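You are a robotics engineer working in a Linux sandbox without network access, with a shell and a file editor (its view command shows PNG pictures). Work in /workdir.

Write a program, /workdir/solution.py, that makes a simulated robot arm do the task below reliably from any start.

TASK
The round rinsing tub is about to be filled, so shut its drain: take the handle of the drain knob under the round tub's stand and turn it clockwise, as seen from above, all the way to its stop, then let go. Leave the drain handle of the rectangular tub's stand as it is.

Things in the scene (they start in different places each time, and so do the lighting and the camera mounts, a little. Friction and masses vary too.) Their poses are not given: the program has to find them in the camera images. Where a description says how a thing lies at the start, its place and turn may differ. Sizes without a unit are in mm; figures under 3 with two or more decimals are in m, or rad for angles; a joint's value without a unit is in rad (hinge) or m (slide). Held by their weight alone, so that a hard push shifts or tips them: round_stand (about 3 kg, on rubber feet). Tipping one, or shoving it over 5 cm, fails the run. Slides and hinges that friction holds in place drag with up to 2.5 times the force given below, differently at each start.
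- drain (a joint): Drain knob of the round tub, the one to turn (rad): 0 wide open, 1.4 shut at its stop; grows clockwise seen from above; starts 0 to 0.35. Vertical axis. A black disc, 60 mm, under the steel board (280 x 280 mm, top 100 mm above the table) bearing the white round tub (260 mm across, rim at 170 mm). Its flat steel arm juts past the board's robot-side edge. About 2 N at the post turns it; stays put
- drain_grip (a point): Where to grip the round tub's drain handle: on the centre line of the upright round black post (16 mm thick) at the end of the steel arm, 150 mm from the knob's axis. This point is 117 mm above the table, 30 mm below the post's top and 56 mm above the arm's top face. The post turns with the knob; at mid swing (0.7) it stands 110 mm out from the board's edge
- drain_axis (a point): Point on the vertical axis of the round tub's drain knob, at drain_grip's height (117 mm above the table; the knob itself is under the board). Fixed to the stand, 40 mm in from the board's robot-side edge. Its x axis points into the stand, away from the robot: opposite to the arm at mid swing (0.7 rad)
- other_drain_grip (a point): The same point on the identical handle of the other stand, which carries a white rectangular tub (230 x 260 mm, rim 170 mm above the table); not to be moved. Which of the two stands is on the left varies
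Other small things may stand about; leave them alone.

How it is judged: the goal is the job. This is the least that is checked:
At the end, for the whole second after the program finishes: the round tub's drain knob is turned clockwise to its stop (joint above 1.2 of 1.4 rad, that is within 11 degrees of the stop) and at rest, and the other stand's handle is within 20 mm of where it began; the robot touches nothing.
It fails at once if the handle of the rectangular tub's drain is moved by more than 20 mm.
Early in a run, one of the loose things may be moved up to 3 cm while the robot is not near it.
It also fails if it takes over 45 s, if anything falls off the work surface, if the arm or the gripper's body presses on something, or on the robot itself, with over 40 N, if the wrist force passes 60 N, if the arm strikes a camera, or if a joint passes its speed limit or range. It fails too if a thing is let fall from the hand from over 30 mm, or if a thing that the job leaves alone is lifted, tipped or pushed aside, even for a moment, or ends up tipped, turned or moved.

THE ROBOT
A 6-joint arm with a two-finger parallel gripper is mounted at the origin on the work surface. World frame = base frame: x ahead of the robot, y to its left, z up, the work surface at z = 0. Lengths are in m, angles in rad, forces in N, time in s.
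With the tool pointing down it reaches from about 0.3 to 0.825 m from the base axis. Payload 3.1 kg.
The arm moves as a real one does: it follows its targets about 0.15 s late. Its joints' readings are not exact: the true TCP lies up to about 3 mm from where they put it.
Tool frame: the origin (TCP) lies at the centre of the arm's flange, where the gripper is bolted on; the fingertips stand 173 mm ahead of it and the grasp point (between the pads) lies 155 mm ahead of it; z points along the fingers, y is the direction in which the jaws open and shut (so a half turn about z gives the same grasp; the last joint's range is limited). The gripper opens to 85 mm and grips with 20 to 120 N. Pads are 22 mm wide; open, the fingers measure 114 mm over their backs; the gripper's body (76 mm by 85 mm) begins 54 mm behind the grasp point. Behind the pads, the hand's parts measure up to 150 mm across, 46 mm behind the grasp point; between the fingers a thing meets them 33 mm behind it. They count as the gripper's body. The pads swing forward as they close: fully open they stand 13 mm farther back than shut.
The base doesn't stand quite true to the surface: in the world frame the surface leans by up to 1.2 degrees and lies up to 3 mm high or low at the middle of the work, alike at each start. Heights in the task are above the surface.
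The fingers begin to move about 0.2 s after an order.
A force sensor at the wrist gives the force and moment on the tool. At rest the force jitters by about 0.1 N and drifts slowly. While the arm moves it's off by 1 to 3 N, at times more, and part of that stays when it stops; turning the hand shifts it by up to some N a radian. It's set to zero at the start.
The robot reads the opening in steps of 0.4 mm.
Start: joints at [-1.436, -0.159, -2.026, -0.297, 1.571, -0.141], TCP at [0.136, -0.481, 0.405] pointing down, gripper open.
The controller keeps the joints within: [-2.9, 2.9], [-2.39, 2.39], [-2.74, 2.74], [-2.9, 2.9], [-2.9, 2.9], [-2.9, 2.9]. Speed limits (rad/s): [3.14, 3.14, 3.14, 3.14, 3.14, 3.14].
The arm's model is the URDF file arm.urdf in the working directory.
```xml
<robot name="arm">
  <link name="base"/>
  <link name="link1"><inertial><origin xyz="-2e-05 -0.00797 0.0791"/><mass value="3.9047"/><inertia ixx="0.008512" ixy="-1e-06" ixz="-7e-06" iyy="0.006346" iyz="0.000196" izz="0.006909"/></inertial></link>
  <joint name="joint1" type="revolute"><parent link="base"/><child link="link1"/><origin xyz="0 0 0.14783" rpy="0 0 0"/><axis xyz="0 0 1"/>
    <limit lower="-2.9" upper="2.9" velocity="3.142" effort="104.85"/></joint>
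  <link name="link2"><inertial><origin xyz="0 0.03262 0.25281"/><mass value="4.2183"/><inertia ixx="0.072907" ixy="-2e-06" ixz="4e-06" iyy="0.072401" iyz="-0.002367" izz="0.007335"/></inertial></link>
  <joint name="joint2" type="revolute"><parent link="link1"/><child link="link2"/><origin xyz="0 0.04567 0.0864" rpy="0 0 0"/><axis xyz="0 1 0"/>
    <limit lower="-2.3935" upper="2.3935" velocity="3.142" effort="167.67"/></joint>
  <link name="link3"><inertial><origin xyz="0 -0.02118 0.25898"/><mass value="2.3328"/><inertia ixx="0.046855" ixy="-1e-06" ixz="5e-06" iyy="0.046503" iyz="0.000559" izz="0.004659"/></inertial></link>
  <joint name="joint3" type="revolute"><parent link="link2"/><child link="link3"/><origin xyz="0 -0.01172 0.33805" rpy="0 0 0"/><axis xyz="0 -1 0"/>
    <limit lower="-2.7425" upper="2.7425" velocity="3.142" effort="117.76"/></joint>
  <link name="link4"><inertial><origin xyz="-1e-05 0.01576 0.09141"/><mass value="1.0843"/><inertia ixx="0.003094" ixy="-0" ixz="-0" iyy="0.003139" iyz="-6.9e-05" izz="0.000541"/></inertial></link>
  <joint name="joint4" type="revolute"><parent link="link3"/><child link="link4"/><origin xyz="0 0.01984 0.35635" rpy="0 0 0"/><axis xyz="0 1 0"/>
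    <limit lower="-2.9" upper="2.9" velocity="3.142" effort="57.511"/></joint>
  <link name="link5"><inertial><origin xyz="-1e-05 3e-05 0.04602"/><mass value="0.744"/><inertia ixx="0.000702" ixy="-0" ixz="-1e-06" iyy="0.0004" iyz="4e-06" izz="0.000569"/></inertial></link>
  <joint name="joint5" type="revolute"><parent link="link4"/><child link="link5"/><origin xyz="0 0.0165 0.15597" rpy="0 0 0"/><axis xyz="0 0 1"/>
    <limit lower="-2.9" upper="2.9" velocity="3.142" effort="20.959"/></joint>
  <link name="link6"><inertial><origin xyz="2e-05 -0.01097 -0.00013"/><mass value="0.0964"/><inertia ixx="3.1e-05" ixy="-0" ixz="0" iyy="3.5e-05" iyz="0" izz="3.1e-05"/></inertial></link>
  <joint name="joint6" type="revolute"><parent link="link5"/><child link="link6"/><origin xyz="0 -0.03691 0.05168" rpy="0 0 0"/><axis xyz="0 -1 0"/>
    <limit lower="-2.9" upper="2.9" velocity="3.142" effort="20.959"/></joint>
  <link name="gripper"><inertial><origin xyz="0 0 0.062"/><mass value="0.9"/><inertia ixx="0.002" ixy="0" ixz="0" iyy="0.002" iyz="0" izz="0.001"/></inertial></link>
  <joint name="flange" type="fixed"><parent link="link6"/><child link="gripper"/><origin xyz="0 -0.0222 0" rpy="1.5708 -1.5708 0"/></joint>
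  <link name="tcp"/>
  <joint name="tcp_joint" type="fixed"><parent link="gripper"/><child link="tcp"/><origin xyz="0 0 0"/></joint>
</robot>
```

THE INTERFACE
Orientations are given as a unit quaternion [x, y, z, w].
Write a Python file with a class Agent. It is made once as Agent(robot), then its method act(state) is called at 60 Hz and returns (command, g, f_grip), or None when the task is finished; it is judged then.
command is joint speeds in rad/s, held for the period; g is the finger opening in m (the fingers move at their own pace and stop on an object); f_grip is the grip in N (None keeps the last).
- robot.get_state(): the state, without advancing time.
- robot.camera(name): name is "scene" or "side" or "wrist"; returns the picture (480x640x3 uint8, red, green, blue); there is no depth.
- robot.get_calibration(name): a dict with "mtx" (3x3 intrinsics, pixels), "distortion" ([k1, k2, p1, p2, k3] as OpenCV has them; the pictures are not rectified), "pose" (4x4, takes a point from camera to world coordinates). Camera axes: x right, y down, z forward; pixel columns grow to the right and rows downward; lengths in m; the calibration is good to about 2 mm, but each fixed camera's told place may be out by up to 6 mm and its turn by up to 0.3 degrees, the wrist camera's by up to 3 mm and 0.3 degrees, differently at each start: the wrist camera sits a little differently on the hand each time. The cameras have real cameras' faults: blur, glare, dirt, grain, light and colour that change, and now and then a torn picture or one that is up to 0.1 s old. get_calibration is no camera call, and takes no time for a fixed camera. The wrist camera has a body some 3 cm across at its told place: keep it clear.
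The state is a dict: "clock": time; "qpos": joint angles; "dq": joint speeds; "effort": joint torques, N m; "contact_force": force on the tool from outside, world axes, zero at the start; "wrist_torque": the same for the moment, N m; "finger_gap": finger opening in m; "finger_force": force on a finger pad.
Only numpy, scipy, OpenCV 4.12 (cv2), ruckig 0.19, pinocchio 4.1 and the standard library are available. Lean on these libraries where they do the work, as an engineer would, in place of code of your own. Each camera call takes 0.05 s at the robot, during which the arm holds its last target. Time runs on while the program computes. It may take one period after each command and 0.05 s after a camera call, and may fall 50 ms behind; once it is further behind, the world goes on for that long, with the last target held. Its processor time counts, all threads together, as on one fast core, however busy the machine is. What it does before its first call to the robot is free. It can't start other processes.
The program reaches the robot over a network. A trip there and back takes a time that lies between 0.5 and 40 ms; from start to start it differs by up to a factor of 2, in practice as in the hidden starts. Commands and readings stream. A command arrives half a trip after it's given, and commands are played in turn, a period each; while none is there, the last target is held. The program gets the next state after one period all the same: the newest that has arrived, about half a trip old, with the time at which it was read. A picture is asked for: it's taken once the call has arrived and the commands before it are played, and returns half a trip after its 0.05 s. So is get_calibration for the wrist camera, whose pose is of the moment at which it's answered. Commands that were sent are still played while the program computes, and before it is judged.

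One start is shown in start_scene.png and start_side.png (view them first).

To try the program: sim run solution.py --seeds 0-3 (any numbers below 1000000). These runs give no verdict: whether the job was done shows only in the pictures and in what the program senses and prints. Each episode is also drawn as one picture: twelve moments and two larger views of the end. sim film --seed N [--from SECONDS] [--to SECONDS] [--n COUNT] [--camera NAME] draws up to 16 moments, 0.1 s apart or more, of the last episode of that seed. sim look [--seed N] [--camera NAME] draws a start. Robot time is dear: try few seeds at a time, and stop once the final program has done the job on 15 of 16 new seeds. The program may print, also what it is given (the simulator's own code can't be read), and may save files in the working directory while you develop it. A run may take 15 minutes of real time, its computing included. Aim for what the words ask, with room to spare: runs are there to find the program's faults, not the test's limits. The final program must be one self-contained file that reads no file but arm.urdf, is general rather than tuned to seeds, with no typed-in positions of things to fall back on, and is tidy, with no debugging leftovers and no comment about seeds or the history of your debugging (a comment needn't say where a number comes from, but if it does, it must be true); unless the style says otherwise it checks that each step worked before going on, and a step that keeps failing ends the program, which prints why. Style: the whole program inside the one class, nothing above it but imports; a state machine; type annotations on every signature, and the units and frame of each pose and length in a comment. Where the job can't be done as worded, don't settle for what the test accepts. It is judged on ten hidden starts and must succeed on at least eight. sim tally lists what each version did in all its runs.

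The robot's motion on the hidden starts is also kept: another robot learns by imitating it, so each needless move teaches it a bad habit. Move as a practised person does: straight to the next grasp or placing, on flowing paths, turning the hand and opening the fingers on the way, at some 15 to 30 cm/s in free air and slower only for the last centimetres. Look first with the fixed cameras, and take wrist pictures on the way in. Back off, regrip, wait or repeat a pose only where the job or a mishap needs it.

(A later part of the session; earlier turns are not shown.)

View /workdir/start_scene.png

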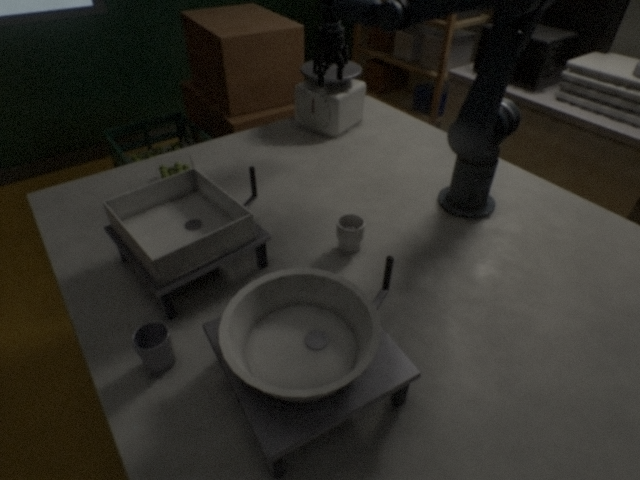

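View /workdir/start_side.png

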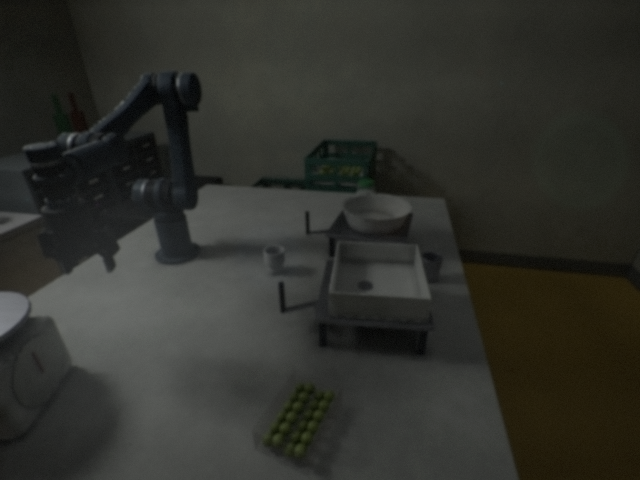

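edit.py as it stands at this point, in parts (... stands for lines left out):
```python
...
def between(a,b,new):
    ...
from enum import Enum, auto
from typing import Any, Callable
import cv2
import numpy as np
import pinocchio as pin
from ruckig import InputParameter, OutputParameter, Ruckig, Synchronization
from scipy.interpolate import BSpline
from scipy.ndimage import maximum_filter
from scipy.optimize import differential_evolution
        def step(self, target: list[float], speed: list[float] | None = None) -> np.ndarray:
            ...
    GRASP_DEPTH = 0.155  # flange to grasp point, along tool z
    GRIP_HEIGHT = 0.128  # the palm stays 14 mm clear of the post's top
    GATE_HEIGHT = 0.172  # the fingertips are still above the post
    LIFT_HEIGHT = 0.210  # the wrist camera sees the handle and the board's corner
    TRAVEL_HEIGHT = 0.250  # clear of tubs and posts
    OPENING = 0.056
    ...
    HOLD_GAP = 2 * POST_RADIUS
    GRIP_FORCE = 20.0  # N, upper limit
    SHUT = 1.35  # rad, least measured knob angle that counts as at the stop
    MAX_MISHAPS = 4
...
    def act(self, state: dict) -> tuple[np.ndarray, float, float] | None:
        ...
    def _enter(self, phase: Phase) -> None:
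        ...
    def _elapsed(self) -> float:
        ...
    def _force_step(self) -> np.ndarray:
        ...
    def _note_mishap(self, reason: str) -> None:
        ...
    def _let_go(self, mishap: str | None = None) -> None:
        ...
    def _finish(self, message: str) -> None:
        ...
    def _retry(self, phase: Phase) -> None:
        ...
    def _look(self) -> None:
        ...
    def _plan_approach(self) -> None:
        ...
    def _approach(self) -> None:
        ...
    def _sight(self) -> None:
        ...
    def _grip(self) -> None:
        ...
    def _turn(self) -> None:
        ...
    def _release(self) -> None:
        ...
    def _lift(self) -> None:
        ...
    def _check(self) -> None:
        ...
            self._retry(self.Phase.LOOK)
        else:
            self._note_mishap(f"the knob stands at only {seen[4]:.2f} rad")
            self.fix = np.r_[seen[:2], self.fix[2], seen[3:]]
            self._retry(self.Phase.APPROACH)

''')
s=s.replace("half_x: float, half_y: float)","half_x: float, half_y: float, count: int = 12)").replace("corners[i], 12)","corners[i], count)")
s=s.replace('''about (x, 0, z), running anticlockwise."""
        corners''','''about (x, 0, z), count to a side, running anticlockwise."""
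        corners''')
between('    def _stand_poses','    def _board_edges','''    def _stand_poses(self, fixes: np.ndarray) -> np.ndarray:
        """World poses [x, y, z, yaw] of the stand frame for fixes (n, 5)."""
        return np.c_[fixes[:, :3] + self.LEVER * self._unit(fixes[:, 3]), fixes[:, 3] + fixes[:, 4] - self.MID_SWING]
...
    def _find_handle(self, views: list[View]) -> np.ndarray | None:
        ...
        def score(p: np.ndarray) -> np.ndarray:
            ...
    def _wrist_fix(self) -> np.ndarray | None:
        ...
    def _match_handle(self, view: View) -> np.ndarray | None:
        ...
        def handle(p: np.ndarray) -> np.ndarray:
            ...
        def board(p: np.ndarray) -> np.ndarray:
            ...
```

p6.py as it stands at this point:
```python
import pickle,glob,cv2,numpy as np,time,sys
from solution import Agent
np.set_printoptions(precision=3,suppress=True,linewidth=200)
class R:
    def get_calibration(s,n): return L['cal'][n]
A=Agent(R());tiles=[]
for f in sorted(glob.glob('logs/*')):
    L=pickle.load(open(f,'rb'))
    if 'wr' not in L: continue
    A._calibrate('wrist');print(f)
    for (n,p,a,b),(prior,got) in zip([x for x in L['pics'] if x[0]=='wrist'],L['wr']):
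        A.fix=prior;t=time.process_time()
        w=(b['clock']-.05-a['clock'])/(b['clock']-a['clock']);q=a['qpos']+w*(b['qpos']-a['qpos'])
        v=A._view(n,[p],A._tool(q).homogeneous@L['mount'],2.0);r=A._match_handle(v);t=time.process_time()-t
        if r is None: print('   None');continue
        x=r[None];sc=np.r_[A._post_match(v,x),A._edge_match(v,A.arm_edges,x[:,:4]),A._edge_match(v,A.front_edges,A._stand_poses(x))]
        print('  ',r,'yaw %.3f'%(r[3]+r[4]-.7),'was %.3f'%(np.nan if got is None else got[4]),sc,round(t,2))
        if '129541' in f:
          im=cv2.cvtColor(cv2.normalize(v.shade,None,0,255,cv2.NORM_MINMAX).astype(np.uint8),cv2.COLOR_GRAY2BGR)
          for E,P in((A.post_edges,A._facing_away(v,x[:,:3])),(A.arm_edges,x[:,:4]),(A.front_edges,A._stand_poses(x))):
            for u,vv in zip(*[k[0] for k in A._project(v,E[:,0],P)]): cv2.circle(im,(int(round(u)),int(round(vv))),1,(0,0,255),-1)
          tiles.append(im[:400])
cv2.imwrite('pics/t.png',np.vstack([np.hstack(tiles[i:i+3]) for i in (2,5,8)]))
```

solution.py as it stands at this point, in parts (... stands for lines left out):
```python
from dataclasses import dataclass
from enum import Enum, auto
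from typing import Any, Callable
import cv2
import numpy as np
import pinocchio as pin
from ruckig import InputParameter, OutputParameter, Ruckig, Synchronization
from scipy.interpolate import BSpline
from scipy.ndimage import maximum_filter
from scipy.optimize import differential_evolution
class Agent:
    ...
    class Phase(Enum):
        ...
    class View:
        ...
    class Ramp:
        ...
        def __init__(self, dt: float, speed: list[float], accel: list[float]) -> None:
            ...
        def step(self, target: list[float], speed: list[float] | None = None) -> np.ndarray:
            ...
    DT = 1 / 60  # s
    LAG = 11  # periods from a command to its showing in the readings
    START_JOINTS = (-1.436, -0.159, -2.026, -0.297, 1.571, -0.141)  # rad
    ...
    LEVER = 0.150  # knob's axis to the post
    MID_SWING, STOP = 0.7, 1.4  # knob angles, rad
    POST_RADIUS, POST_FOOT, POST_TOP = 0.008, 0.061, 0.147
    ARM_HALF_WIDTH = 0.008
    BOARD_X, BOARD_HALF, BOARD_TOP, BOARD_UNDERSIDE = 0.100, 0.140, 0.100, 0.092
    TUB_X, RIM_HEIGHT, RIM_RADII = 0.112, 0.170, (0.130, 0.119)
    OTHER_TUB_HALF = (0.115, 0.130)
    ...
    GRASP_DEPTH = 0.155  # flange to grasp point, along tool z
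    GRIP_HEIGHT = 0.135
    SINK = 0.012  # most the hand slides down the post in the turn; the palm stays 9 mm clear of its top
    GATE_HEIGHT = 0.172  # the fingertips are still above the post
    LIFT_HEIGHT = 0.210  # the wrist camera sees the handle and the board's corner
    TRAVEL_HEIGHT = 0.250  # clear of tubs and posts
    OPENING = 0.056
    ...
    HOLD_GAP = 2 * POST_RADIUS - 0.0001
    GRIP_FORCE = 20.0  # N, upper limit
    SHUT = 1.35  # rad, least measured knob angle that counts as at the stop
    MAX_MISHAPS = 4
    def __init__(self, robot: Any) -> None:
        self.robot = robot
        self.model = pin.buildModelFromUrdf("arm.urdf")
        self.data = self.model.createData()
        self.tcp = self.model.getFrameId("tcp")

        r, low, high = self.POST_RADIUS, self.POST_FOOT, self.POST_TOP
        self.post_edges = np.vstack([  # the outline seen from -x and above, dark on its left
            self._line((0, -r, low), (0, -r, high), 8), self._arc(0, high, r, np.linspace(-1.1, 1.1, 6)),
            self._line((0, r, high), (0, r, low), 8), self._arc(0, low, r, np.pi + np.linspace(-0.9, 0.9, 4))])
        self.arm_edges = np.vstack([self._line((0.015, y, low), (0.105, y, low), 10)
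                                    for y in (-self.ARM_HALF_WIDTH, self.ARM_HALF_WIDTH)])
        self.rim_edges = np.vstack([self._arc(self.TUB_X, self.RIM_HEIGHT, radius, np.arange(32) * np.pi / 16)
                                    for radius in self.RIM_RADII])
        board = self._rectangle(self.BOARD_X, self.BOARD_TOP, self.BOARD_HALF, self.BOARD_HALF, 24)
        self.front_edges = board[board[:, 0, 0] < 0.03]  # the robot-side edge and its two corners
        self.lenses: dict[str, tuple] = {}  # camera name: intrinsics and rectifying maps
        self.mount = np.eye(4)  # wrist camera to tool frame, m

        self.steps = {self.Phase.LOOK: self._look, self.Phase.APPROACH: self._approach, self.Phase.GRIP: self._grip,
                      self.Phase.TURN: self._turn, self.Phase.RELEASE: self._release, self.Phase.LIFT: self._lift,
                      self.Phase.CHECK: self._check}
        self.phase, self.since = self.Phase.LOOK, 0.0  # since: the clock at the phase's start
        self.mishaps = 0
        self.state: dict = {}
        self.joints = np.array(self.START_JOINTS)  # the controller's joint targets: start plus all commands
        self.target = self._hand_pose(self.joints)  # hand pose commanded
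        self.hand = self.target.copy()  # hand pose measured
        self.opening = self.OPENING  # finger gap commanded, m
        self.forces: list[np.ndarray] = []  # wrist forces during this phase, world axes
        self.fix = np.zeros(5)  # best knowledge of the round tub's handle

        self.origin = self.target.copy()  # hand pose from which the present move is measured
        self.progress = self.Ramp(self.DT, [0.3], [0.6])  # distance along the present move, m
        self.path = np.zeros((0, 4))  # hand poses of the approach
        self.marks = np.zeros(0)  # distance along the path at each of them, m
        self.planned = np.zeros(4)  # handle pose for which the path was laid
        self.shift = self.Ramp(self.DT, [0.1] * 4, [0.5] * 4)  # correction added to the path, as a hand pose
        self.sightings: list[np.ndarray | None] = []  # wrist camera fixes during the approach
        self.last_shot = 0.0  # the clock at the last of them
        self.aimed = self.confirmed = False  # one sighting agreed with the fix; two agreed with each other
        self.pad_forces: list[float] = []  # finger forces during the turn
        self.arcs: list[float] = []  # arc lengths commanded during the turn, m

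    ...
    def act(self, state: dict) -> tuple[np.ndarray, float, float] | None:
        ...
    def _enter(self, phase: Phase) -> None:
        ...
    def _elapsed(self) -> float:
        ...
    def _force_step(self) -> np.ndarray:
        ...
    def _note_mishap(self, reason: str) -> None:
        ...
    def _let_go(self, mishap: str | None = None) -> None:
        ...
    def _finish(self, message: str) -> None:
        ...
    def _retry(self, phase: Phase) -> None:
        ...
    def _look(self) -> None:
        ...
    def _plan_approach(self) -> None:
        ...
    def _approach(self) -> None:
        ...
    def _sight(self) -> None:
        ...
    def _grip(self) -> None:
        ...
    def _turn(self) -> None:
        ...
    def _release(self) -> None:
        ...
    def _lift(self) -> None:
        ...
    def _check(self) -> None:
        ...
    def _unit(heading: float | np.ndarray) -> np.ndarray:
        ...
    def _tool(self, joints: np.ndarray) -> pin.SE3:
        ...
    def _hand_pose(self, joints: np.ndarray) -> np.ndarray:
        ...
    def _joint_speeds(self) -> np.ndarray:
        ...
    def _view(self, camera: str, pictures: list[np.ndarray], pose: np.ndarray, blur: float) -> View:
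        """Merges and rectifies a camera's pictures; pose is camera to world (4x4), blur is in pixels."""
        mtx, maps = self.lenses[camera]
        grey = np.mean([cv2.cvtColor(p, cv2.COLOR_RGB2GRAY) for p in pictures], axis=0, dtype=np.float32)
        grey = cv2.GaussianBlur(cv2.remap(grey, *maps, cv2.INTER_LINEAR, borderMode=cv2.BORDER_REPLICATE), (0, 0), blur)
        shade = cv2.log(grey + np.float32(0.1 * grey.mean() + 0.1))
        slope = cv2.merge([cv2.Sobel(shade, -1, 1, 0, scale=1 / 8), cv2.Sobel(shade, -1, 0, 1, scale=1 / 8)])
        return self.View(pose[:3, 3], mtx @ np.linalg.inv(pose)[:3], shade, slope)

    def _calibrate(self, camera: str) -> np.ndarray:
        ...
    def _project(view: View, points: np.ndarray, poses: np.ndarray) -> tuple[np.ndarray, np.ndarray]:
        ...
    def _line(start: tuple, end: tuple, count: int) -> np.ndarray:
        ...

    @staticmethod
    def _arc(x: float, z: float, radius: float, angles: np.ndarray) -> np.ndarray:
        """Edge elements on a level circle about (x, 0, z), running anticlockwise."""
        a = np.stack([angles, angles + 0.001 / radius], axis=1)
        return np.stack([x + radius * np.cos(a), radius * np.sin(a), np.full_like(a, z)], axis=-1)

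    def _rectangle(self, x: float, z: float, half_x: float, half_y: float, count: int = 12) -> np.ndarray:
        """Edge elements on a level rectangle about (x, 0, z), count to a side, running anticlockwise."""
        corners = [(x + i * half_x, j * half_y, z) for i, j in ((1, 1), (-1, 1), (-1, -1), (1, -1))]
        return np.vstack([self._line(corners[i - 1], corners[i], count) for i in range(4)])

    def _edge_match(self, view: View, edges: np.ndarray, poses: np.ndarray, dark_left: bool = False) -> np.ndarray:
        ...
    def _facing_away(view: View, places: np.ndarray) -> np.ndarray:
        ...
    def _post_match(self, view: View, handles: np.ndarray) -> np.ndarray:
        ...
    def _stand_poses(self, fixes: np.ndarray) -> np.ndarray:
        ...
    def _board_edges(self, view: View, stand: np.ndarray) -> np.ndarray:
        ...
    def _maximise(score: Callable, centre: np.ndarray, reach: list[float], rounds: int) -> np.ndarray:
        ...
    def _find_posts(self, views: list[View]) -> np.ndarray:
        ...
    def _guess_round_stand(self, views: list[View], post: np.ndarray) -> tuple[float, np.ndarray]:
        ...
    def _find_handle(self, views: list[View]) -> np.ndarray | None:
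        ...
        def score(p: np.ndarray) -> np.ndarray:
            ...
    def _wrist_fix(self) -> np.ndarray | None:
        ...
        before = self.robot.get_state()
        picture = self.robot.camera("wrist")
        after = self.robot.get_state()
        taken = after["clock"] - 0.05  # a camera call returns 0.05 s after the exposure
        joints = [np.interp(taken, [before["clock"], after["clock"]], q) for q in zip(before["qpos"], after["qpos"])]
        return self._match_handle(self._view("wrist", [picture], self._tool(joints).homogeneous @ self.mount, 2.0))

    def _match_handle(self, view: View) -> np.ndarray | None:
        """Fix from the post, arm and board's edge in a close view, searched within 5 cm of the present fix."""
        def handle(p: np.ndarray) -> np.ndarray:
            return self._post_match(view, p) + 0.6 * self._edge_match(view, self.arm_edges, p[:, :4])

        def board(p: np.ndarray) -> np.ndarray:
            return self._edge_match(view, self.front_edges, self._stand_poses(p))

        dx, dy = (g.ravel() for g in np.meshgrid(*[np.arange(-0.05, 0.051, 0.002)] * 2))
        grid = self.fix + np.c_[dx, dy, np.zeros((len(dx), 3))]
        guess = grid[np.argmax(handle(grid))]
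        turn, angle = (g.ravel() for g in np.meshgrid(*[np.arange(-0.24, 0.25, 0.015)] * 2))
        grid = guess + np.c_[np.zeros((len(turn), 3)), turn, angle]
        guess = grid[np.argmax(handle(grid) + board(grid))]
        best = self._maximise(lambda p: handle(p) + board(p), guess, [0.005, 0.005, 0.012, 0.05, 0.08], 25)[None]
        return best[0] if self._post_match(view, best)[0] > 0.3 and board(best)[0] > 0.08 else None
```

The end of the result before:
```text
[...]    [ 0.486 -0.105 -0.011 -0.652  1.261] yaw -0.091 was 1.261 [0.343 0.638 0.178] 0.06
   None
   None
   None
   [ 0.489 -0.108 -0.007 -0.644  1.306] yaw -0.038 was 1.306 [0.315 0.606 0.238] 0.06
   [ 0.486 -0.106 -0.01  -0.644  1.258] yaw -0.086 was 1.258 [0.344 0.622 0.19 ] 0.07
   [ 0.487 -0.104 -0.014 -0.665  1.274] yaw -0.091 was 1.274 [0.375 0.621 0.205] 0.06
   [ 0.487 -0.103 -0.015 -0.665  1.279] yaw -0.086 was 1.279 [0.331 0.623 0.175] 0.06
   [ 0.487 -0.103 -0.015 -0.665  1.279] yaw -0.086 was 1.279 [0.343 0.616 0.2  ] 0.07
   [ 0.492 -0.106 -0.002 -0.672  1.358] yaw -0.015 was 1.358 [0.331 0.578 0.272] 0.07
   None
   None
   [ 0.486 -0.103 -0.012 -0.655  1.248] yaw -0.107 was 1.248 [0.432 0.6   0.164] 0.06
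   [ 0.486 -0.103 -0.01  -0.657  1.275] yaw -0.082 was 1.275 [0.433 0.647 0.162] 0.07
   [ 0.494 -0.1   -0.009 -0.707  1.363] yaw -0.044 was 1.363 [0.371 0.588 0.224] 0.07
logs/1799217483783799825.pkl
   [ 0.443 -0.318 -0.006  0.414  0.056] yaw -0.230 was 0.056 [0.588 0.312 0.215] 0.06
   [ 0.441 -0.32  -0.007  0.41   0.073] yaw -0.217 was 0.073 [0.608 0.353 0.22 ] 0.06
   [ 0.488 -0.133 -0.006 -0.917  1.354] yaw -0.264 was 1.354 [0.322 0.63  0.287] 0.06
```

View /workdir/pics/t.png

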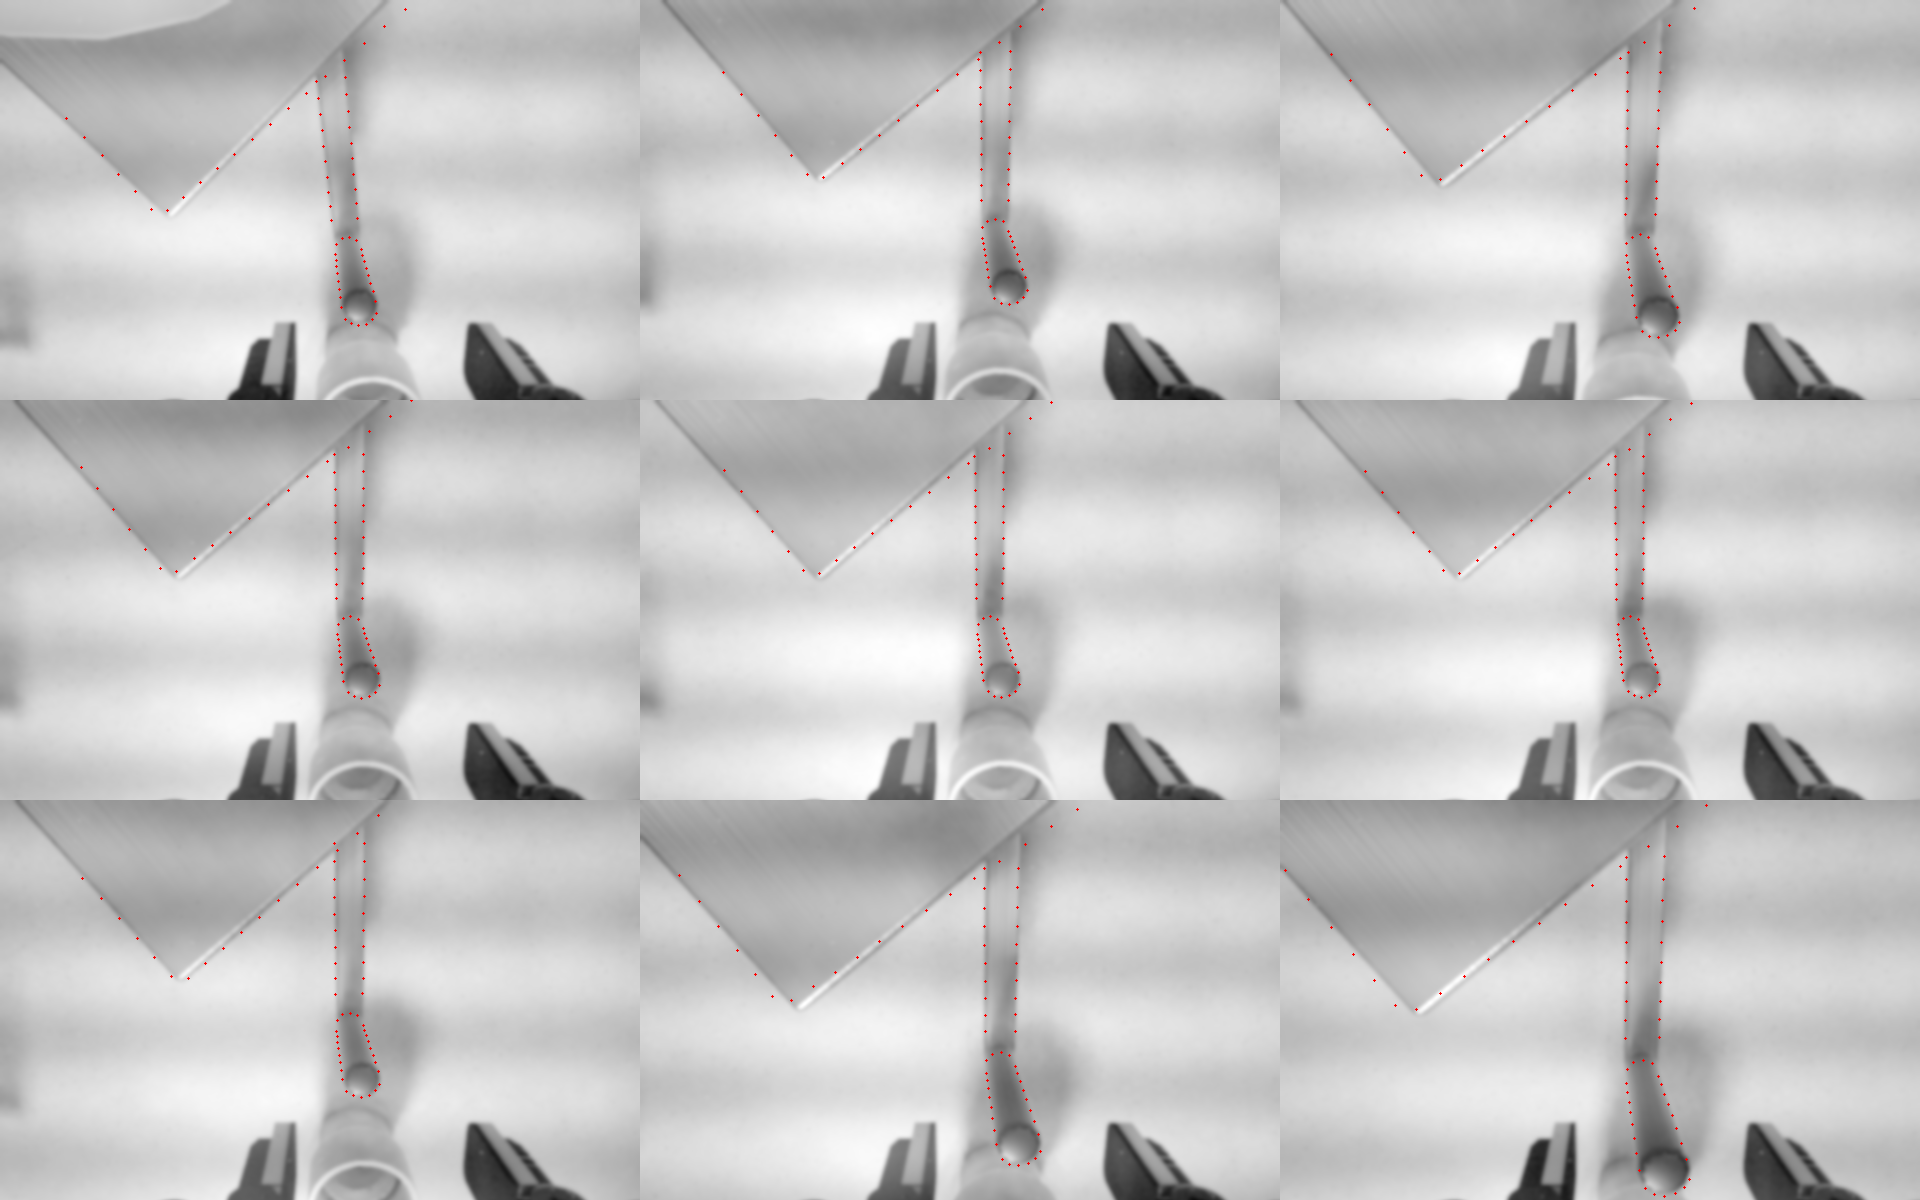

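```bash
cd /workdir; python - <<'E'
s=open('solution.py').read()
def between(a,b,new):
    global s
    i=s.index(a);j=s.index(b,i) if b else len(s);s=s[:i]+new+s[j:]
between("        board = self._rectangle(self.BOARD_X, self.BOARD_TOP, self.BOARD_HALF, self.BOARD_HALF, 24)","        self.lenses","""        x, y, z = self.BOARD_X - self.BOARD_HALF, self.BOARD_HALF, self.BOARD_TOP
        self.near_sides = [self._line((x, -y, z), (x, y, z), 32),  # the board's sides in the wrist camera's view
                           self._line((x, -y, z), (x + 0.105, -y, z), 12), self._line((x, y, z), (x + 0.105, y, z), 12)]
""")
s=s.replace("half_x: float, half_y: float, count: int = 12)","half_x: float, half_y: float)").replace("corners[i], count)","corners[i], 12)").replace(", count to a side, running",", running")
between("    def _match_handle",None,'''    def _match_handle(self, view: View) -> np.ndarray | None:
        """Fix from the post, arm and board in a close view, searched within 5 cm of the present fix."""
        def handle(poses: np.ndarray) -> np.ndarray:
            return self._post_match(view, poses) + 0.6 * self._edge_match(view, self.arm_edges, poses)

        dx, dy = (g.ravel() for g in np.meshgrid(*[np.arange(-0.05, 0.051, 0.002)] * 2))
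        grid = self.fix[:4] + np.c_[dx, dy, np.zeros((len(dx), 2))]
        grid = grid[np.argmax(handle(grid))] + np.outer(np.arange(-0.24, 0.25, 0.01), [0, 0, 0, 1])
        pose = grid[np.argmax(handle(grid))]
        yaw, board_match = self._board_yaw(view, np.r_[pose, self.fix[4] + self.fix[3] - pose[3]])
        sides = np.vstack(self.near_sides)

        def score(poses: np.ndarray) -> np.ndarray:
            stands = self._stand_poses(np.c_[poses, yaw + self.MID_SWING - poses[:, 3]])
            return handle(poses) + self._edge_match(view, sides, stands)

        pose = self._maximise(score, pose, [0.005, 0.005, 0.012, 0.04], 20)
        if handle(pose[None])[0] < 0.5 or board_match < 0.1:
            return None
        return np.r_[pose, yaw + self.MID_SWING - pose[3]]

    def _board_yaw(self, view: View, guess: np.ndarray) -> tuple[float, float]:
        """The stand's yaw and its match, from the direction of the board's sides: each may lie 1 cm off the guess."""
        stand = self._stand_poses(guess[None])[0]
        yaw, offset = np.meshgrid(stand[3] + np.arange(-0.25, 0.251, 0.005), np.arange(-0.01, 0.0101, 0.001))
        stands = np.c_[stand[:3] + np.sqrt(2) * offset.reshape(-1, 1) * self._unit(yaw.ravel() + np.pi / 4), yaw.ravel()]
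        match = np.average([self._edge_match(view, side, stands).reshape(yaw.shape).max(axis=0)
                            for side in self.near_sides], axis=0, weights=[len(side) for side in self.near_sides])
        return yaw[0, np.argmax(match)], match.max()
''')
open('solution.py','w').write(s)
for f in('p6.py','tail.txt'):
    t=open(f).read().replace('A.front_edges','np.vstack(A.near_sides)').replace('s.front_edges','np.vstack(s.near_sides)');open(f,'w').write(t)
E
OMP_NUM_THREADS=1 python p6.py
```

```text
logs/1799217370720427944.pkl
   [ 0.542 -0.335 -0.005  0.575  0.282] yaw 0.157 was 0.289 [0.647 0.522 0.189] 0.07
   [ 0.542 -0.334 -0.002  0.589  0.268] yaw 0.157 was 0.270 [0.701 0.558 0.182] 0.08
   [ 0.544 -0.17   0.001 -0.56   1.423] yaw 0.163 was 1.417 [0.635 0.552 0.28 ] 0.07
logs/1799217371106189161.pkl
   [ 0.508  0.241 -0.002  0.813  0.008] yaw 0.121 was 0.012 [0.555 0.511 0.253] 0.07
   [ 0.507  0.24  -0.005  0.806  0.017] yaw 0.124 was 0.019 [0.613 0.562 0.239] 0.07
   [ 0.485  0.434 -0.005 -0.582  1.399] yaw 0.117 was 1.391 [0.651 0.422 0.264] 0.08
logs/1799217372824848339.pkl
   [ 0.516 -0.372  0.005  0.817 -0.014] yaw 0.103 was 0.009 [0.594 0.426 0.229] 0.07
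   [ 0.516 -0.373 -0.001  0.818 -0.003] yaw 0.115 was 0.010 [0.66  0.491 0.217] 0.06
   [ 0.497 -0.179  0.002 -0.59   1.408] yaw 0.118 was 1.395 [0.66  0.61  0.321] 0.06
logs/1799217374419570713.pkl
   [0.51  0.171 0.002 0.381 0.122] yaw -0.198 was 0.144 [0.539 0.579 0.273] 0.07
   [ 0.506  0.17  -0.007  0.368  0.141] yaw -0.191 was 0.134 [0.598 0.599 0.226] 0.07
   [ 0.553  0.347 -0.005 -0.901  1.398] yaw -0.203 was 1.400 [0.655 0.532 0.264] 0.07
logs/1799217448397125614.pkl
   [ 0.517 -0.371  0.002  0.815 -0.007] yaw 0.108 was 0.021 [0.602 0.463 0.225] 0.06
   [ 0.516 -0.373 -0.003  0.811 -0.005] yaw 0.106 was 0.001 [0.656 0.422 0.23 ] 0.07
   [ 0.496 -0.18   0.003 -0.588  1.408] yaw 0.120 was 1.392 [0.666 0.607 0.317] 0.07
logs/1799217452833024200.pkl
   [ 0.407 -0.425 -0.01   0.612  0.195] yaw 0.107 was 0.181 [0.65  0.429 0.156] 0.06
   [ 0.405 -0.425 -0.01   0.607  0.193] yaw 0.100 was 0.192 [0.706 0.482 0.179] 0.07
   [ 0.401 -0.252 -0.001 -0.571  1.367] yaw 0.096 was 1.354 [0.661 0.545 0.26 ] 0.07
logs/1799217466824722106.pkl
   [ 0.449  0.28  -0.009  0.459  0.13 ] yaw -0.111 was 0.121 [0.591 0.407 0.216] 0.06
   [ 0.449  0.28  -0.005  0.462  0.12 ] yaw -0.118 was 0.127 [0.562 0.507 0.222] 0.06
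   [ 0.448  0.28  -0.011  0.44   0.141] yaw -0.120 was 0.130 [0.592 0.462 0.231] 0.06
   [ 0.449  0.28  -0.007  0.456  0.125] yaw -0.120 was 0.130 [0.586 0.47  0.242] 0.06
   [ 0.449  0.28  -0.007  0.455  0.125] yaw -0.120 was 0.129 [0.583 0.461 0.246] 0.06
   [ 0.449  0.28  -0.006  0.453  0.118] yaw -0.129 was 0.130 [0.586 0.456 0.26 ] 0.06
   [ 0.449  0.28  -0.006  0.456  0.122] yaw -0.122 was 0.133 [0.583 0.478 0.261] 0.06
   [ 0.487  0.458 -0.003 -0.831  1.395] yaw -0.135 was 1.385 [0.572 0.449 0.336] 0.07
logs/1799217479129625382.pkl
   [ 0.501  0.1   -0.008  0.457  0.088] yaw -0.155 was 0.068 [0.518 0.711 0.234] 0.06
   [ 0.501  0.101 -0.006  0.457  0.085] yaw -0.158 was 0.097 [0.565 0.736 0.231] 0.07
   [ 0.54   0.285 -0.01  -0.871  1.382] yaw -0.189 was 1.403 [0.61  0.536 0.289] 0.07
logs/1799217479491129541.pkl
   [ 0.469 -0.254 -0.003  0.348  0.348] yaw -0.005 was 0.382 [0.662 0.38  0.192] 0.07
   [ 0.469 -0.255 -0.003  0.343  0.346] yaw -0.012 was 0.368 [0.656 0.391 0.169] 0.07
   [ 0.484 -0.104 -0.014 -0.652  1.345] yaw -0.007 was 1.261 [0.358 0.639 0.132] 0.06
   [ 0.493 -0.11   0.002 -0.657  1.35 ] yaw -0.007 was nan [0.221 0.558 0.294] 0.07
   [ 0.492 -0.109 -0.001 -0.653  1.351] yaw -0.002 was nan [0.292 0.586 0.286] 0.07
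   [ 0.483 -0.104 -0.016 -0.643  1.337] yaw -0.006 was nan [0.32  0.614 0.134] 0.07
   [ 0.483 -0.105 -0.018 -0.64   1.334] yaw -0.006 was 1.306 [0.401 0.608 0.154] 0.07
   [ 0.481 -0.104 -0.018 -0.638  1.34 ] yaw 0.002 was 1.258 [0.383 0.61  0.132] 0.07
   [ 0.485 -0.103 -0.019 -0.659  1.352] yaw -0.007 was 1.274 [0.391 0.612 0.158] 0.07
   [ 0.485 -0.102 -0.02  -0.657  1.35 ] yaw -0.007 was 1.279 [0.343 0.62  0.145] 0.07
   [ 0.492 -0.106 -0.002 -0.674  1.357] yaw -0.017 was 1.279 [0.284 0.558 0.261] 0.07
   [ 0.486 -0.103 -0.017 -0.662  1.356] yaw -0.006 was 1.358 [0.407 0.606 0.152] 0.06
   [ 0.493 -0.106 -0.002 -0.669  1.364] yaw -0.005 was nan [0.249 0.571 0.255] 0.06
   [ 0.492 -0.106 -0.001 -0.674  1.359] yaw -0.015 was nan [0.307 0.548 0.271] 0.07
   [ 0.493 -0.107 -0.001 -0.672  1.362] yaw -0.010 was 1.248 [0.314 0.574 0.24 ] 0.07
   [ 0.486 -0.103 -0.01  -0.66   1.348] yaw -0.012 was 1.275 [0.43  0.64  0.101] 0.06
   [ 0.489 -0.098 -0.02  -0.695  1.396] yaw 0.001 was 1.363 [0.402 0.6   0.145] 0.06
logs/1799217483783799825.pkl
   [ 0.443 -0.318 -0.007  0.412  0.059] yaw -0.229 was 0.056 [0.589 0.308 0.194] 0.06
   [ 0.443 -0.318 -0.003  0.406  0.049] yaw -0.245 was 0.073 [0.612 0.336 0.191] 0.06
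   [ 0.489 -0.135 -0.005 -0.918  1.391] yaw -0.227 was 1.354 [0.347 0.608 0.221] 0.06
```

```bash
cd /workdir; python - <<'E'
s=open('solution.py').read()
def rep(a,b):
    global s
    assert a in s,a
    s=s.replace(a,b)
rep("        self.arm_edges =","        self.cap_edges = self._arc(0, high, r, np.arange(12) * np.pi / 6)\n        self.arm_edges =")
rep("""            return self._post_match(view, poses) + 0.6 * self._edge_match(view, self.arm_edges, poses)
""","""            return (self._post_match(view, poses) + 0.3 * self._edge_match(view, self.cap_edges, poses)
                    + 0.6 * self._edge_match(view, self.arm_edges, poses))
""")
rep("return handle(poses) + self._edge_match(view, sides, stands)","return handle(poses) + self._edge_match(view, sides, stands) - ((poses[:, 2] - self.fix[2]) / 0.04) ** 2")
rep("[0] < 0.5 or","[0] < 0.55 or")
rep("[0.005, 0.005, 0.012, 0.04], 20","[0.007, 0.007, 0.012, 0.04], 20")
open('solution.py','w').write(s)
E
OMP_NUM_THREADS=1 python p6.py | tail -40; cat solution.py tail.txt > dev.py;  sim run dev.py --seeds 14-16,18-20 2>&1 | grep -v -e LIFT -e CHECK -e DONE -e drawn
```

```text
   [ 0.495 -0.18  -0.001 -0.582  1.397] yaw 0.115 was 1.392 [0.668 0.617 0.317] 0.1
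logs/1799217452833024200.pkl
   [ 0.407 -0.424 -0.008  0.608  0.189] yaw 0.097 was 0.181 [0.656 0.406 0.159] 0.09
   [ 0.405 -0.425 -0.009  0.608  0.192] yaw 0.100 was 0.192 [0.708 0.474 0.175] 0.1
   [ 0.401 -0.252 -0.002 -0.568  1.364] yaw 0.096 was 1.354 [0.663 0.541 0.256] 0.1
logs/1799217466824722106.pkl
   [ 0.451  0.281 -0.003  0.465  0.124] yaw -0.111 was 0.121 [0.579 0.434 0.227] 0.09
   [ 0.449  0.28  -0.005  0.461  0.121] yaw -0.118 was 0.127 [0.565 0.503 0.22 ] 0.09
   [ 0.449  0.28  -0.007  0.456  0.125] yaw -0.120 was 0.130 [0.588 0.462 0.235] 0.09
   [ 0.449  0.28  -0.007  0.455  0.125] yaw -0.120 was 0.130 [0.591 0.463 0.241] 0.09
   [ 0.449  0.28  -0.007  0.455  0.125] yaw -0.120 was 0.129 [0.585 0.459 0.246] 0.09
   [ 0.449  0.28  -0.007  0.453  0.119] yaw -0.129 was 0.130 [0.59  0.449 0.26 ] 0.09
   [ 0.449  0.28  -0.006  0.455  0.123] yaw -0.122 was 0.133 [0.585 0.473 0.261] 0.09
   [ 0.487  0.458 -0.004 -0.829  1.393] yaw -0.135 was 1.385 [0.574 0.445 0.333] 0.1
logs/1799217479129625382.pkl
   [ 0.501  0.1   -0.008  0.456  0.089] yaw -0.155 was 0.068 [0.52  0.709 0.233] 0.09
   [ 0.501  0.101 -0.006  0.455  0.087] yaw -0.158 was 0.097 [0.565 0.733 0.229] 0.09
   [ 0.54   0.285 -0.008 -0.875  1.386] yaw -0.189 was 1.403 [0.617 0.511 0.29 ] 0.1
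logs/1799217479491129541.pkl
   [ 0.469 -0.254 -0.004  0.341  0.355] yaw -0.005 was 0.382 [0.668 0.355 0.197] 0.09
   [ 0.468 -0.255 -0.004  0.342  0.356] yaw -0.002 was 0.368 [0.662 0.376 0.173] 0.1
   [ 0.492 -0.109 -0.    -0.655  1.358] yaw 0.003 was 1.261 [0.29  0.596 0.246] 0.09
   [ 0.491 -0.109 -0.002 -0.649  1.352] yaw 0.003 was nan [0.238 0.565 0.257] 0.09
   [ 0.491 -0.109 -0.002 -0.653  1.346] yaw -0.007 was nan [0.293 0.578 0.291] 0.09
   [ 0.492 -0.109 -0.001 -0.648  1.352] yaw 0.004 was nan [0.226 0.582 0.282] 0.09
   [ 0.491 -0.109 -0.003 -0.649  1.343] yaw -0.006 was 1.306 [0.293 0.583 0.273] 0.09
   [ 0.484 -0.106 -0.013 -0.642  1.344] yaw 0.002 was 1.258 [0.36  0.607 0.134] 0.09
   [ 0.492 -0.106 -0.003 -0.667  1.36 ] yaw -0.007 was 1.274 [0.297 0.586 0.277] 0.09
   [ 0.492 -0.106 -0.003 -0.666  1.359] yaw -0.007 was 1.279 [0.245 0.578 0.265] 0.09
   [ 0.491 -0.106 -0.006 -0.662  1.345] yaw -0.017 was 1.279 [0.279 0.569 0.256] 0.09
   [ 0.489 -0.104 -0.011 -0.666  1.36 ] yaw -0.006 was 1.358 [0.373 0.591 0.155] 0.09
   [ 0.493 -0.106 -0.002 -0.668  1.364] yaw -0.005 was nan [0.246 0.573 0.256] 0.09
   [ 0.492 -0.106 -0.003 -0.671  1.357] yaw -0.015 was nan [0.282 0.566 0.289] 0.09
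   [ 0.493 -0.107 -0.001 -0.671  1.366] yaw -0.005 was 1.248 [0.3   0.579 0.235] 0.09
   [ 0.486 -0.103 -0.01  -0.663  1.351] yaw -0.012 was 1.275 [0.41  0.649 0.105] 0.09
   [ 0.492 -0.099 -0.012 -0.706  1.407] yaw 0.001 was 1.363 [0.38  0.593 0.138] 0.09
logs/1799217483783799825.pkl
   [ 0.443 -0.318 -0.007  0.412  0.059] yaw -0.229 was 0.056 [0.588 0.309 0.194] 0.08
   [ 0.442 -0.318 -0.003  0.405  0.05 ] yaw -0.245 was 0.073 [0.612 0.338 0.188] 0.08
   [ 0.488 -0.133 -0.002 -0.92   1.378] yaw -0.242 was 1.354 [0.269 0.649 0.288] 0.08
seed 14: ran (8.87 s, 0.07 s of it while the program computed)
  peaks (forces smoothed over 0.04 s; joint_speed as a share of its limit): {'wrist_N': 19.38, 'joint_speed': 0.63}
  printed:
    0.0 APPROACH [ 0.1362 -0.4774  0.2419 -1.2949] [ 0.406  -0.4208 -0.0103  0.6528  0.1241]
       wrist (array([ 0.4073, -0.4239, -0.0081,  0.6082,  0.1888]), 'yaw', 0.097, 'axis', array([ 0.5304, -0.3382]), 'post/board', array([0.66], dtype=float32), array([0.16], dtype=float32))
       wrist (array([ 0.4055, -0.4241, -0.0074,  0.6066,  0.1803]), 'yaw', 0.087, 'axis', array([ 0.5288, -0.3386]), 'post/board', array([0.71], dtype=float32), array([0.18], dtype=float32))
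    2.93 GRIP [ 0.407  -0.4231  0.1316  0.6093] [ 0.4064 -0.424  -0.0091  0.6074  0.1845]
    3.43 TURN [ 0.4063 -0.4239  0.1259  0.6076] [ 0.4064 -0.424  -0.0091  0.6074  0.1845]
    6.28 RELEASE [ 0.4109 -0.2496  0.1186 -0.6592] [ 0.4109 -0.2496 -0.0091 -0.6426  1.4   ]
       pad [4.4 4.4 4.5 4.5 4.6 4.6 4.6 4.7 4.7 5.1] 5.9
       wrist (array([ 0.4031, -0.2461, -0.0044, -0.6094,  1.3918]), 'yaw', 0.082, 'axis', array([ 0.5261, -0.332 ]), 'post/board', array([0.67], dtype=float32), array([0.24], dtype=float32))
    Drain shut: the wrist camera shows the knob at 1.39 rad.
    /workdir/logs/1799217653637627311.pkl
seed 15: ran (10.07 s, 0.07 s of it while the program computed)
  peaks (forces smoothed over 0.04 s; joint_speed as a share of its limit): {'wrist_N': 9.92, 'joint_speed': 0.35}
  printed:
    0.0 APPROACH [ 0.1362 -0.4774  0.2419 -1.2949] [ 0.4492  0.2801 -0.0064  0.4313  0.1275]
       wrist (array([ 0.4508,  0.2815, -0.0028,  0.4653,  0.1236]), 'yaw', -0.111, 'axis', array([0.5849, 0.3488]), 'post/board', array([0.58], dtype=float32), array([0.23], dtype=float32))
       wrist (array([ 0.4506,  0.2816, -0.0011,  0.4559,  0.098 ]), 'yaw', -0.146, 'axis', array([0.5853, 0.3476]), 'post/board', array([0.55], dtype=float32), array([0.22], dtype=float32))
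    4.66 GRIP [0.4499 0.2824 0.1362 0.4631] [ 0.4507  0.2815 -0.0042  0.4606  0.1108]
    5.19 TURN [0.4513 0.2803 0.1307 0.4604] [ 0.4507  0.2815 -0.0042  0.4606  0.1108]
    7.51 RELEASE [ 0.4851  0.4555  0.1246 -0.8161] [ 0.4851  0.4555 -0.0042 -0.8206  1.392 ]
       pad [2.4 2.4 2.4 2.3 2.2 2.2 2.1 2.3 2.4 2.4] 4.3
       wrist (array([ 0.4872,  0.4581, -0.0025, -0.8341,  1.3955]), 'yaw', -0.139, 'axis', array([0.588, 0.347]), 'post/board', array([0.56], dtype=float32), array([0.34], dtype=float32))
    Drain shut: the wrist camera shows the knob at 1.40 rad.
    /workdir/logs/1799217651066637154.pkl
seed 16: ran (9.11 s, 0.09 s of it while the program computed)
  peaks (forces smoothed over 0.04 s; joint_speed as a share of its limit): {'wrist_N': 21.64, 'joint_speed': 0.41}
  printed:
    0.0 APPROACH [ 0.1362 -0.4774  0.2419 -1.2949] [ 0.4707 -0.2494 -0.009   0.3744  0.3161]
       wrist (array([ 0.469 , -0.2546, -0.0051,  0.3416,  0.3839]), 'yaw', 0.025, 'axis', array([ 0.6104, -0.2043]), 'post/board', array([0.68], dtype=float32), array([0.17], dtype=float32))
       wrist (array([ 0.4684, -0.2547, -0.0042,  0.3373,  0.3531]), 'yaw', -0.01, 'axis', array([ 0.6099, -0.205 ]), 'post/board', array([0.67], dtype=float32), array([0.17], dtype=float32))
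    3.33 GRIP [ 0.4686 -0.2544  0.1339  0.3399] [ 0.4687 -0.2546 -0.0068  0.3395  0.3685]
    3.83 TURN [ 0.4686 -0.2545  0.1279  0.3396] [ 0.4687 -0.2546 -0.0068  0.3395  0.3685]
    6.5 RELEASE [ 0.5015 -0.1054  0.1176 -0.7538] [ 0.5015 -0.1054 -0.0068 -0.74    1.4   ]
       pad [5.7 5.7 5.7 5.7 5.7 5.7 5.7 5.7 5.7 5.7] 7.0
       wrist (array([ 0.4966, -0.1015, -0.0026, -0.7073,  1.4023]), 'yaw', -0.005, 'axis', array([ 0.6107, -0.199 ]), 'post/board', array([0.36], dtype=float32), array([0.29], dtype=float32))
    Drain shut: the wrist camera shows the knob at 1.40 rad.
    /workdir/logs/1799217655065703156.pkl
seed 18: ran (8.88 s, 0.12 s of it while the program computed)
  peaks (forces smoothed over 0.04 s; joint_speed as a share of its limit): {'wrist_N': 14.34, 'joint_speed': 0.39}
  printed:
    0.0 APPROACH [ 0.1362 -0.4774  0.2419 -1.2949] [ 0.4436 -0.3086 -0.0056  0.4385  0.0129]
       wrist (array([ 0.443 , -0.3184, -0.0066,  0.4125,  0.0589]), 'yaw', -0.229, 'axis', array([ 0.5805, -0.2583]), 'post/board', array([0.59], dtype=float32), array([0.19], dtype=float32))
       wrist (array([ 0.4425, -0.3184, -0.0031,  0.4061,  0.0502]), 'yaw', -0.244, 'axis', array([ 0.5803, -0.2591]), 'post/board', array([0.61], dtype=float32), array([0.18], dtype=float32))
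    3.2 GRIP [ 0.4425 -0.3184  0.1358  0.4093] [ 0.4427 -0.3184 -0.0052  0.4093  0.0546]
    3.7 TURN [ 0.4425 -0.3183  0.1296  0.4093] [ 0.4427 -0.3184 -0.0052  0.4093  0.0546]
    6.28 RELEASE [ 0.4942 -0.1368  0.1221 -0.9572] [ 0.4942 -0.1368 -0.0052 -0.9556  1.4   ]
       pad [5.6 5.6 5.6 5.6 5.6 5.6 5.6 5.6 5.5 5.5] 6.7
       wrist (array([ 0.489 , -0.1332, -0.0012, -0.9239,  1.3883]), 'yaw', -0.236, 'axis', array([ 0.5795, -0.2529]), 'post/board', array([0.31], dtype=float32), array([0.29], dtype=float32))
    Drain shut: the wrist camera shows the knob at 1.39 rad.
    /workdir/logs/1799217649110048671.pkl
seed 19: ran (9.03 s, 0.09 s of it while the program computed)
  peaks (forces smoothed over 0.04 s; joint_speed as a share of its limit): {'wrist_N': 12.01, 'joint_speed': 0.38}
  printed:
    0.0 APPROACH [ 0.1362 -0.4774  0.2419 -1.2949] [ 0.4832 -0.2    -0.0019  0.6264  0.0078]
       wrist (array([ 0.4832, -0.202 , -0.0003,  0.61  ,  0.0142]), 'yaw', -0.076, 'axis', array([ 0.6062, -0.1161]), 'post/board', array([0.55], dtype=float32), array([0.23], dtype=float32))
       wrist (array([ 0.4811, -0.2043, -0.0053,  0.6115,  0.0277]), 'yaw', -0.061, 'axis', array([ 0.6039, -0.1182]), 'post/board', array([0.62], dtype=float32), array([0.23], dtype=float32))
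    3.41 GRIP [ 0.4827 -0.2017  0.1384  0.6135] [ 0.4822 -0.2032 -0.0024  0.6108  0.021 ]
    3.91 TURN [ 0.4821 -0.2032  0.1325  0.6107] [ 0.4822 -0.2032 -0.0024  0.6108  0.021 ]
    6.47 RELEASE [ 0.4986 -0.014   0.1254 -0.7736] [ 0.4986 -0.014  -0.0024 -0.7695  1.4   ]
       pad [4.5 4.5 4.6 4.6 4.6 4.6 4.6 4.6 4.7 4.7] 5.8
       wrist (array([ 0.4978, -0.0126, -0.0019, -0.7675,  1.398 ]), 'yaw', -0.07, 'axis', array([ 0.6057, -0.1167]), 'post/board', array([0.56], dtype=float32), array([0.24], dtype=float32))
    Drain shut: the wrist camera shows the knob at 1.40 rad.
    /workdir/logs/1799217678189362078.pkl
seed 20: ran (8.82 s, 0.13 s of it while the program computed)
  peaks (forces smoothed over 0.04 s; joint_speed as a share of its limit): {'wrist_N': 20.08, 'joint_speed': 0.38}
  printed:
    0.0 APPROACH [ 0.1362 -0.4774  0.2419 -1.2949] [ 0.4462 -0.244  -0.0037  0.5657  0.1347]
       wrist (array([ 0.4465, -0.2422, -0.0026,  0.5356,  0.1598]), 'yaw', -0.005, 'axis', array([ 0.5755, -0.1656]), 'post/board', array([0.58], dtype=float32), array([0.26], dtype=float32))
       wrist (array([ 0.446 , -0.2428, -0.0004,  0.5357,  0.1547]), 'yaw', -0.01, 'axis', array([ 0.5749, -0.1662]), 'post/board', array([0.63], dtype=float32), array([0.25], dtype=float32))
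    3.3 GRIP [ 0.4468 -0.2412  0.1381  0.5387] [ 0.4462 -0.2425 -0.0026  0.5357  0.1573]
    3.8 TURN [ 0.4462 -0.2423  0.1322  0.536 ] [ 0.4462 -0.2425 -0.0026  0.5357  0.1573]
    6.23 RELEASE [ 0.4618 -0.0714  0.125  -0.707 ] [ 0.4618 -0.0714 -0.0026 -0.6949  1.3878]
       pad [5.  5.  5.1 5.1 5.1 5.1 5.1 5.1 5.1 5.2] 6.3
       wrist (array([ 0.4596, -0.0708,  0.0007, -0.6959,  1.4038]), 'yaw', 0.008, 'axis', array([ 0.5747, -0.1669]), 'post/board', array([0.67], dtype=float32), array([0.29], dtype=float32))
    Drain shut: the wrist camera shows the knob at 1.40 rad.
    /workdir/logs/1799217680111467063.pkl
6 run
```

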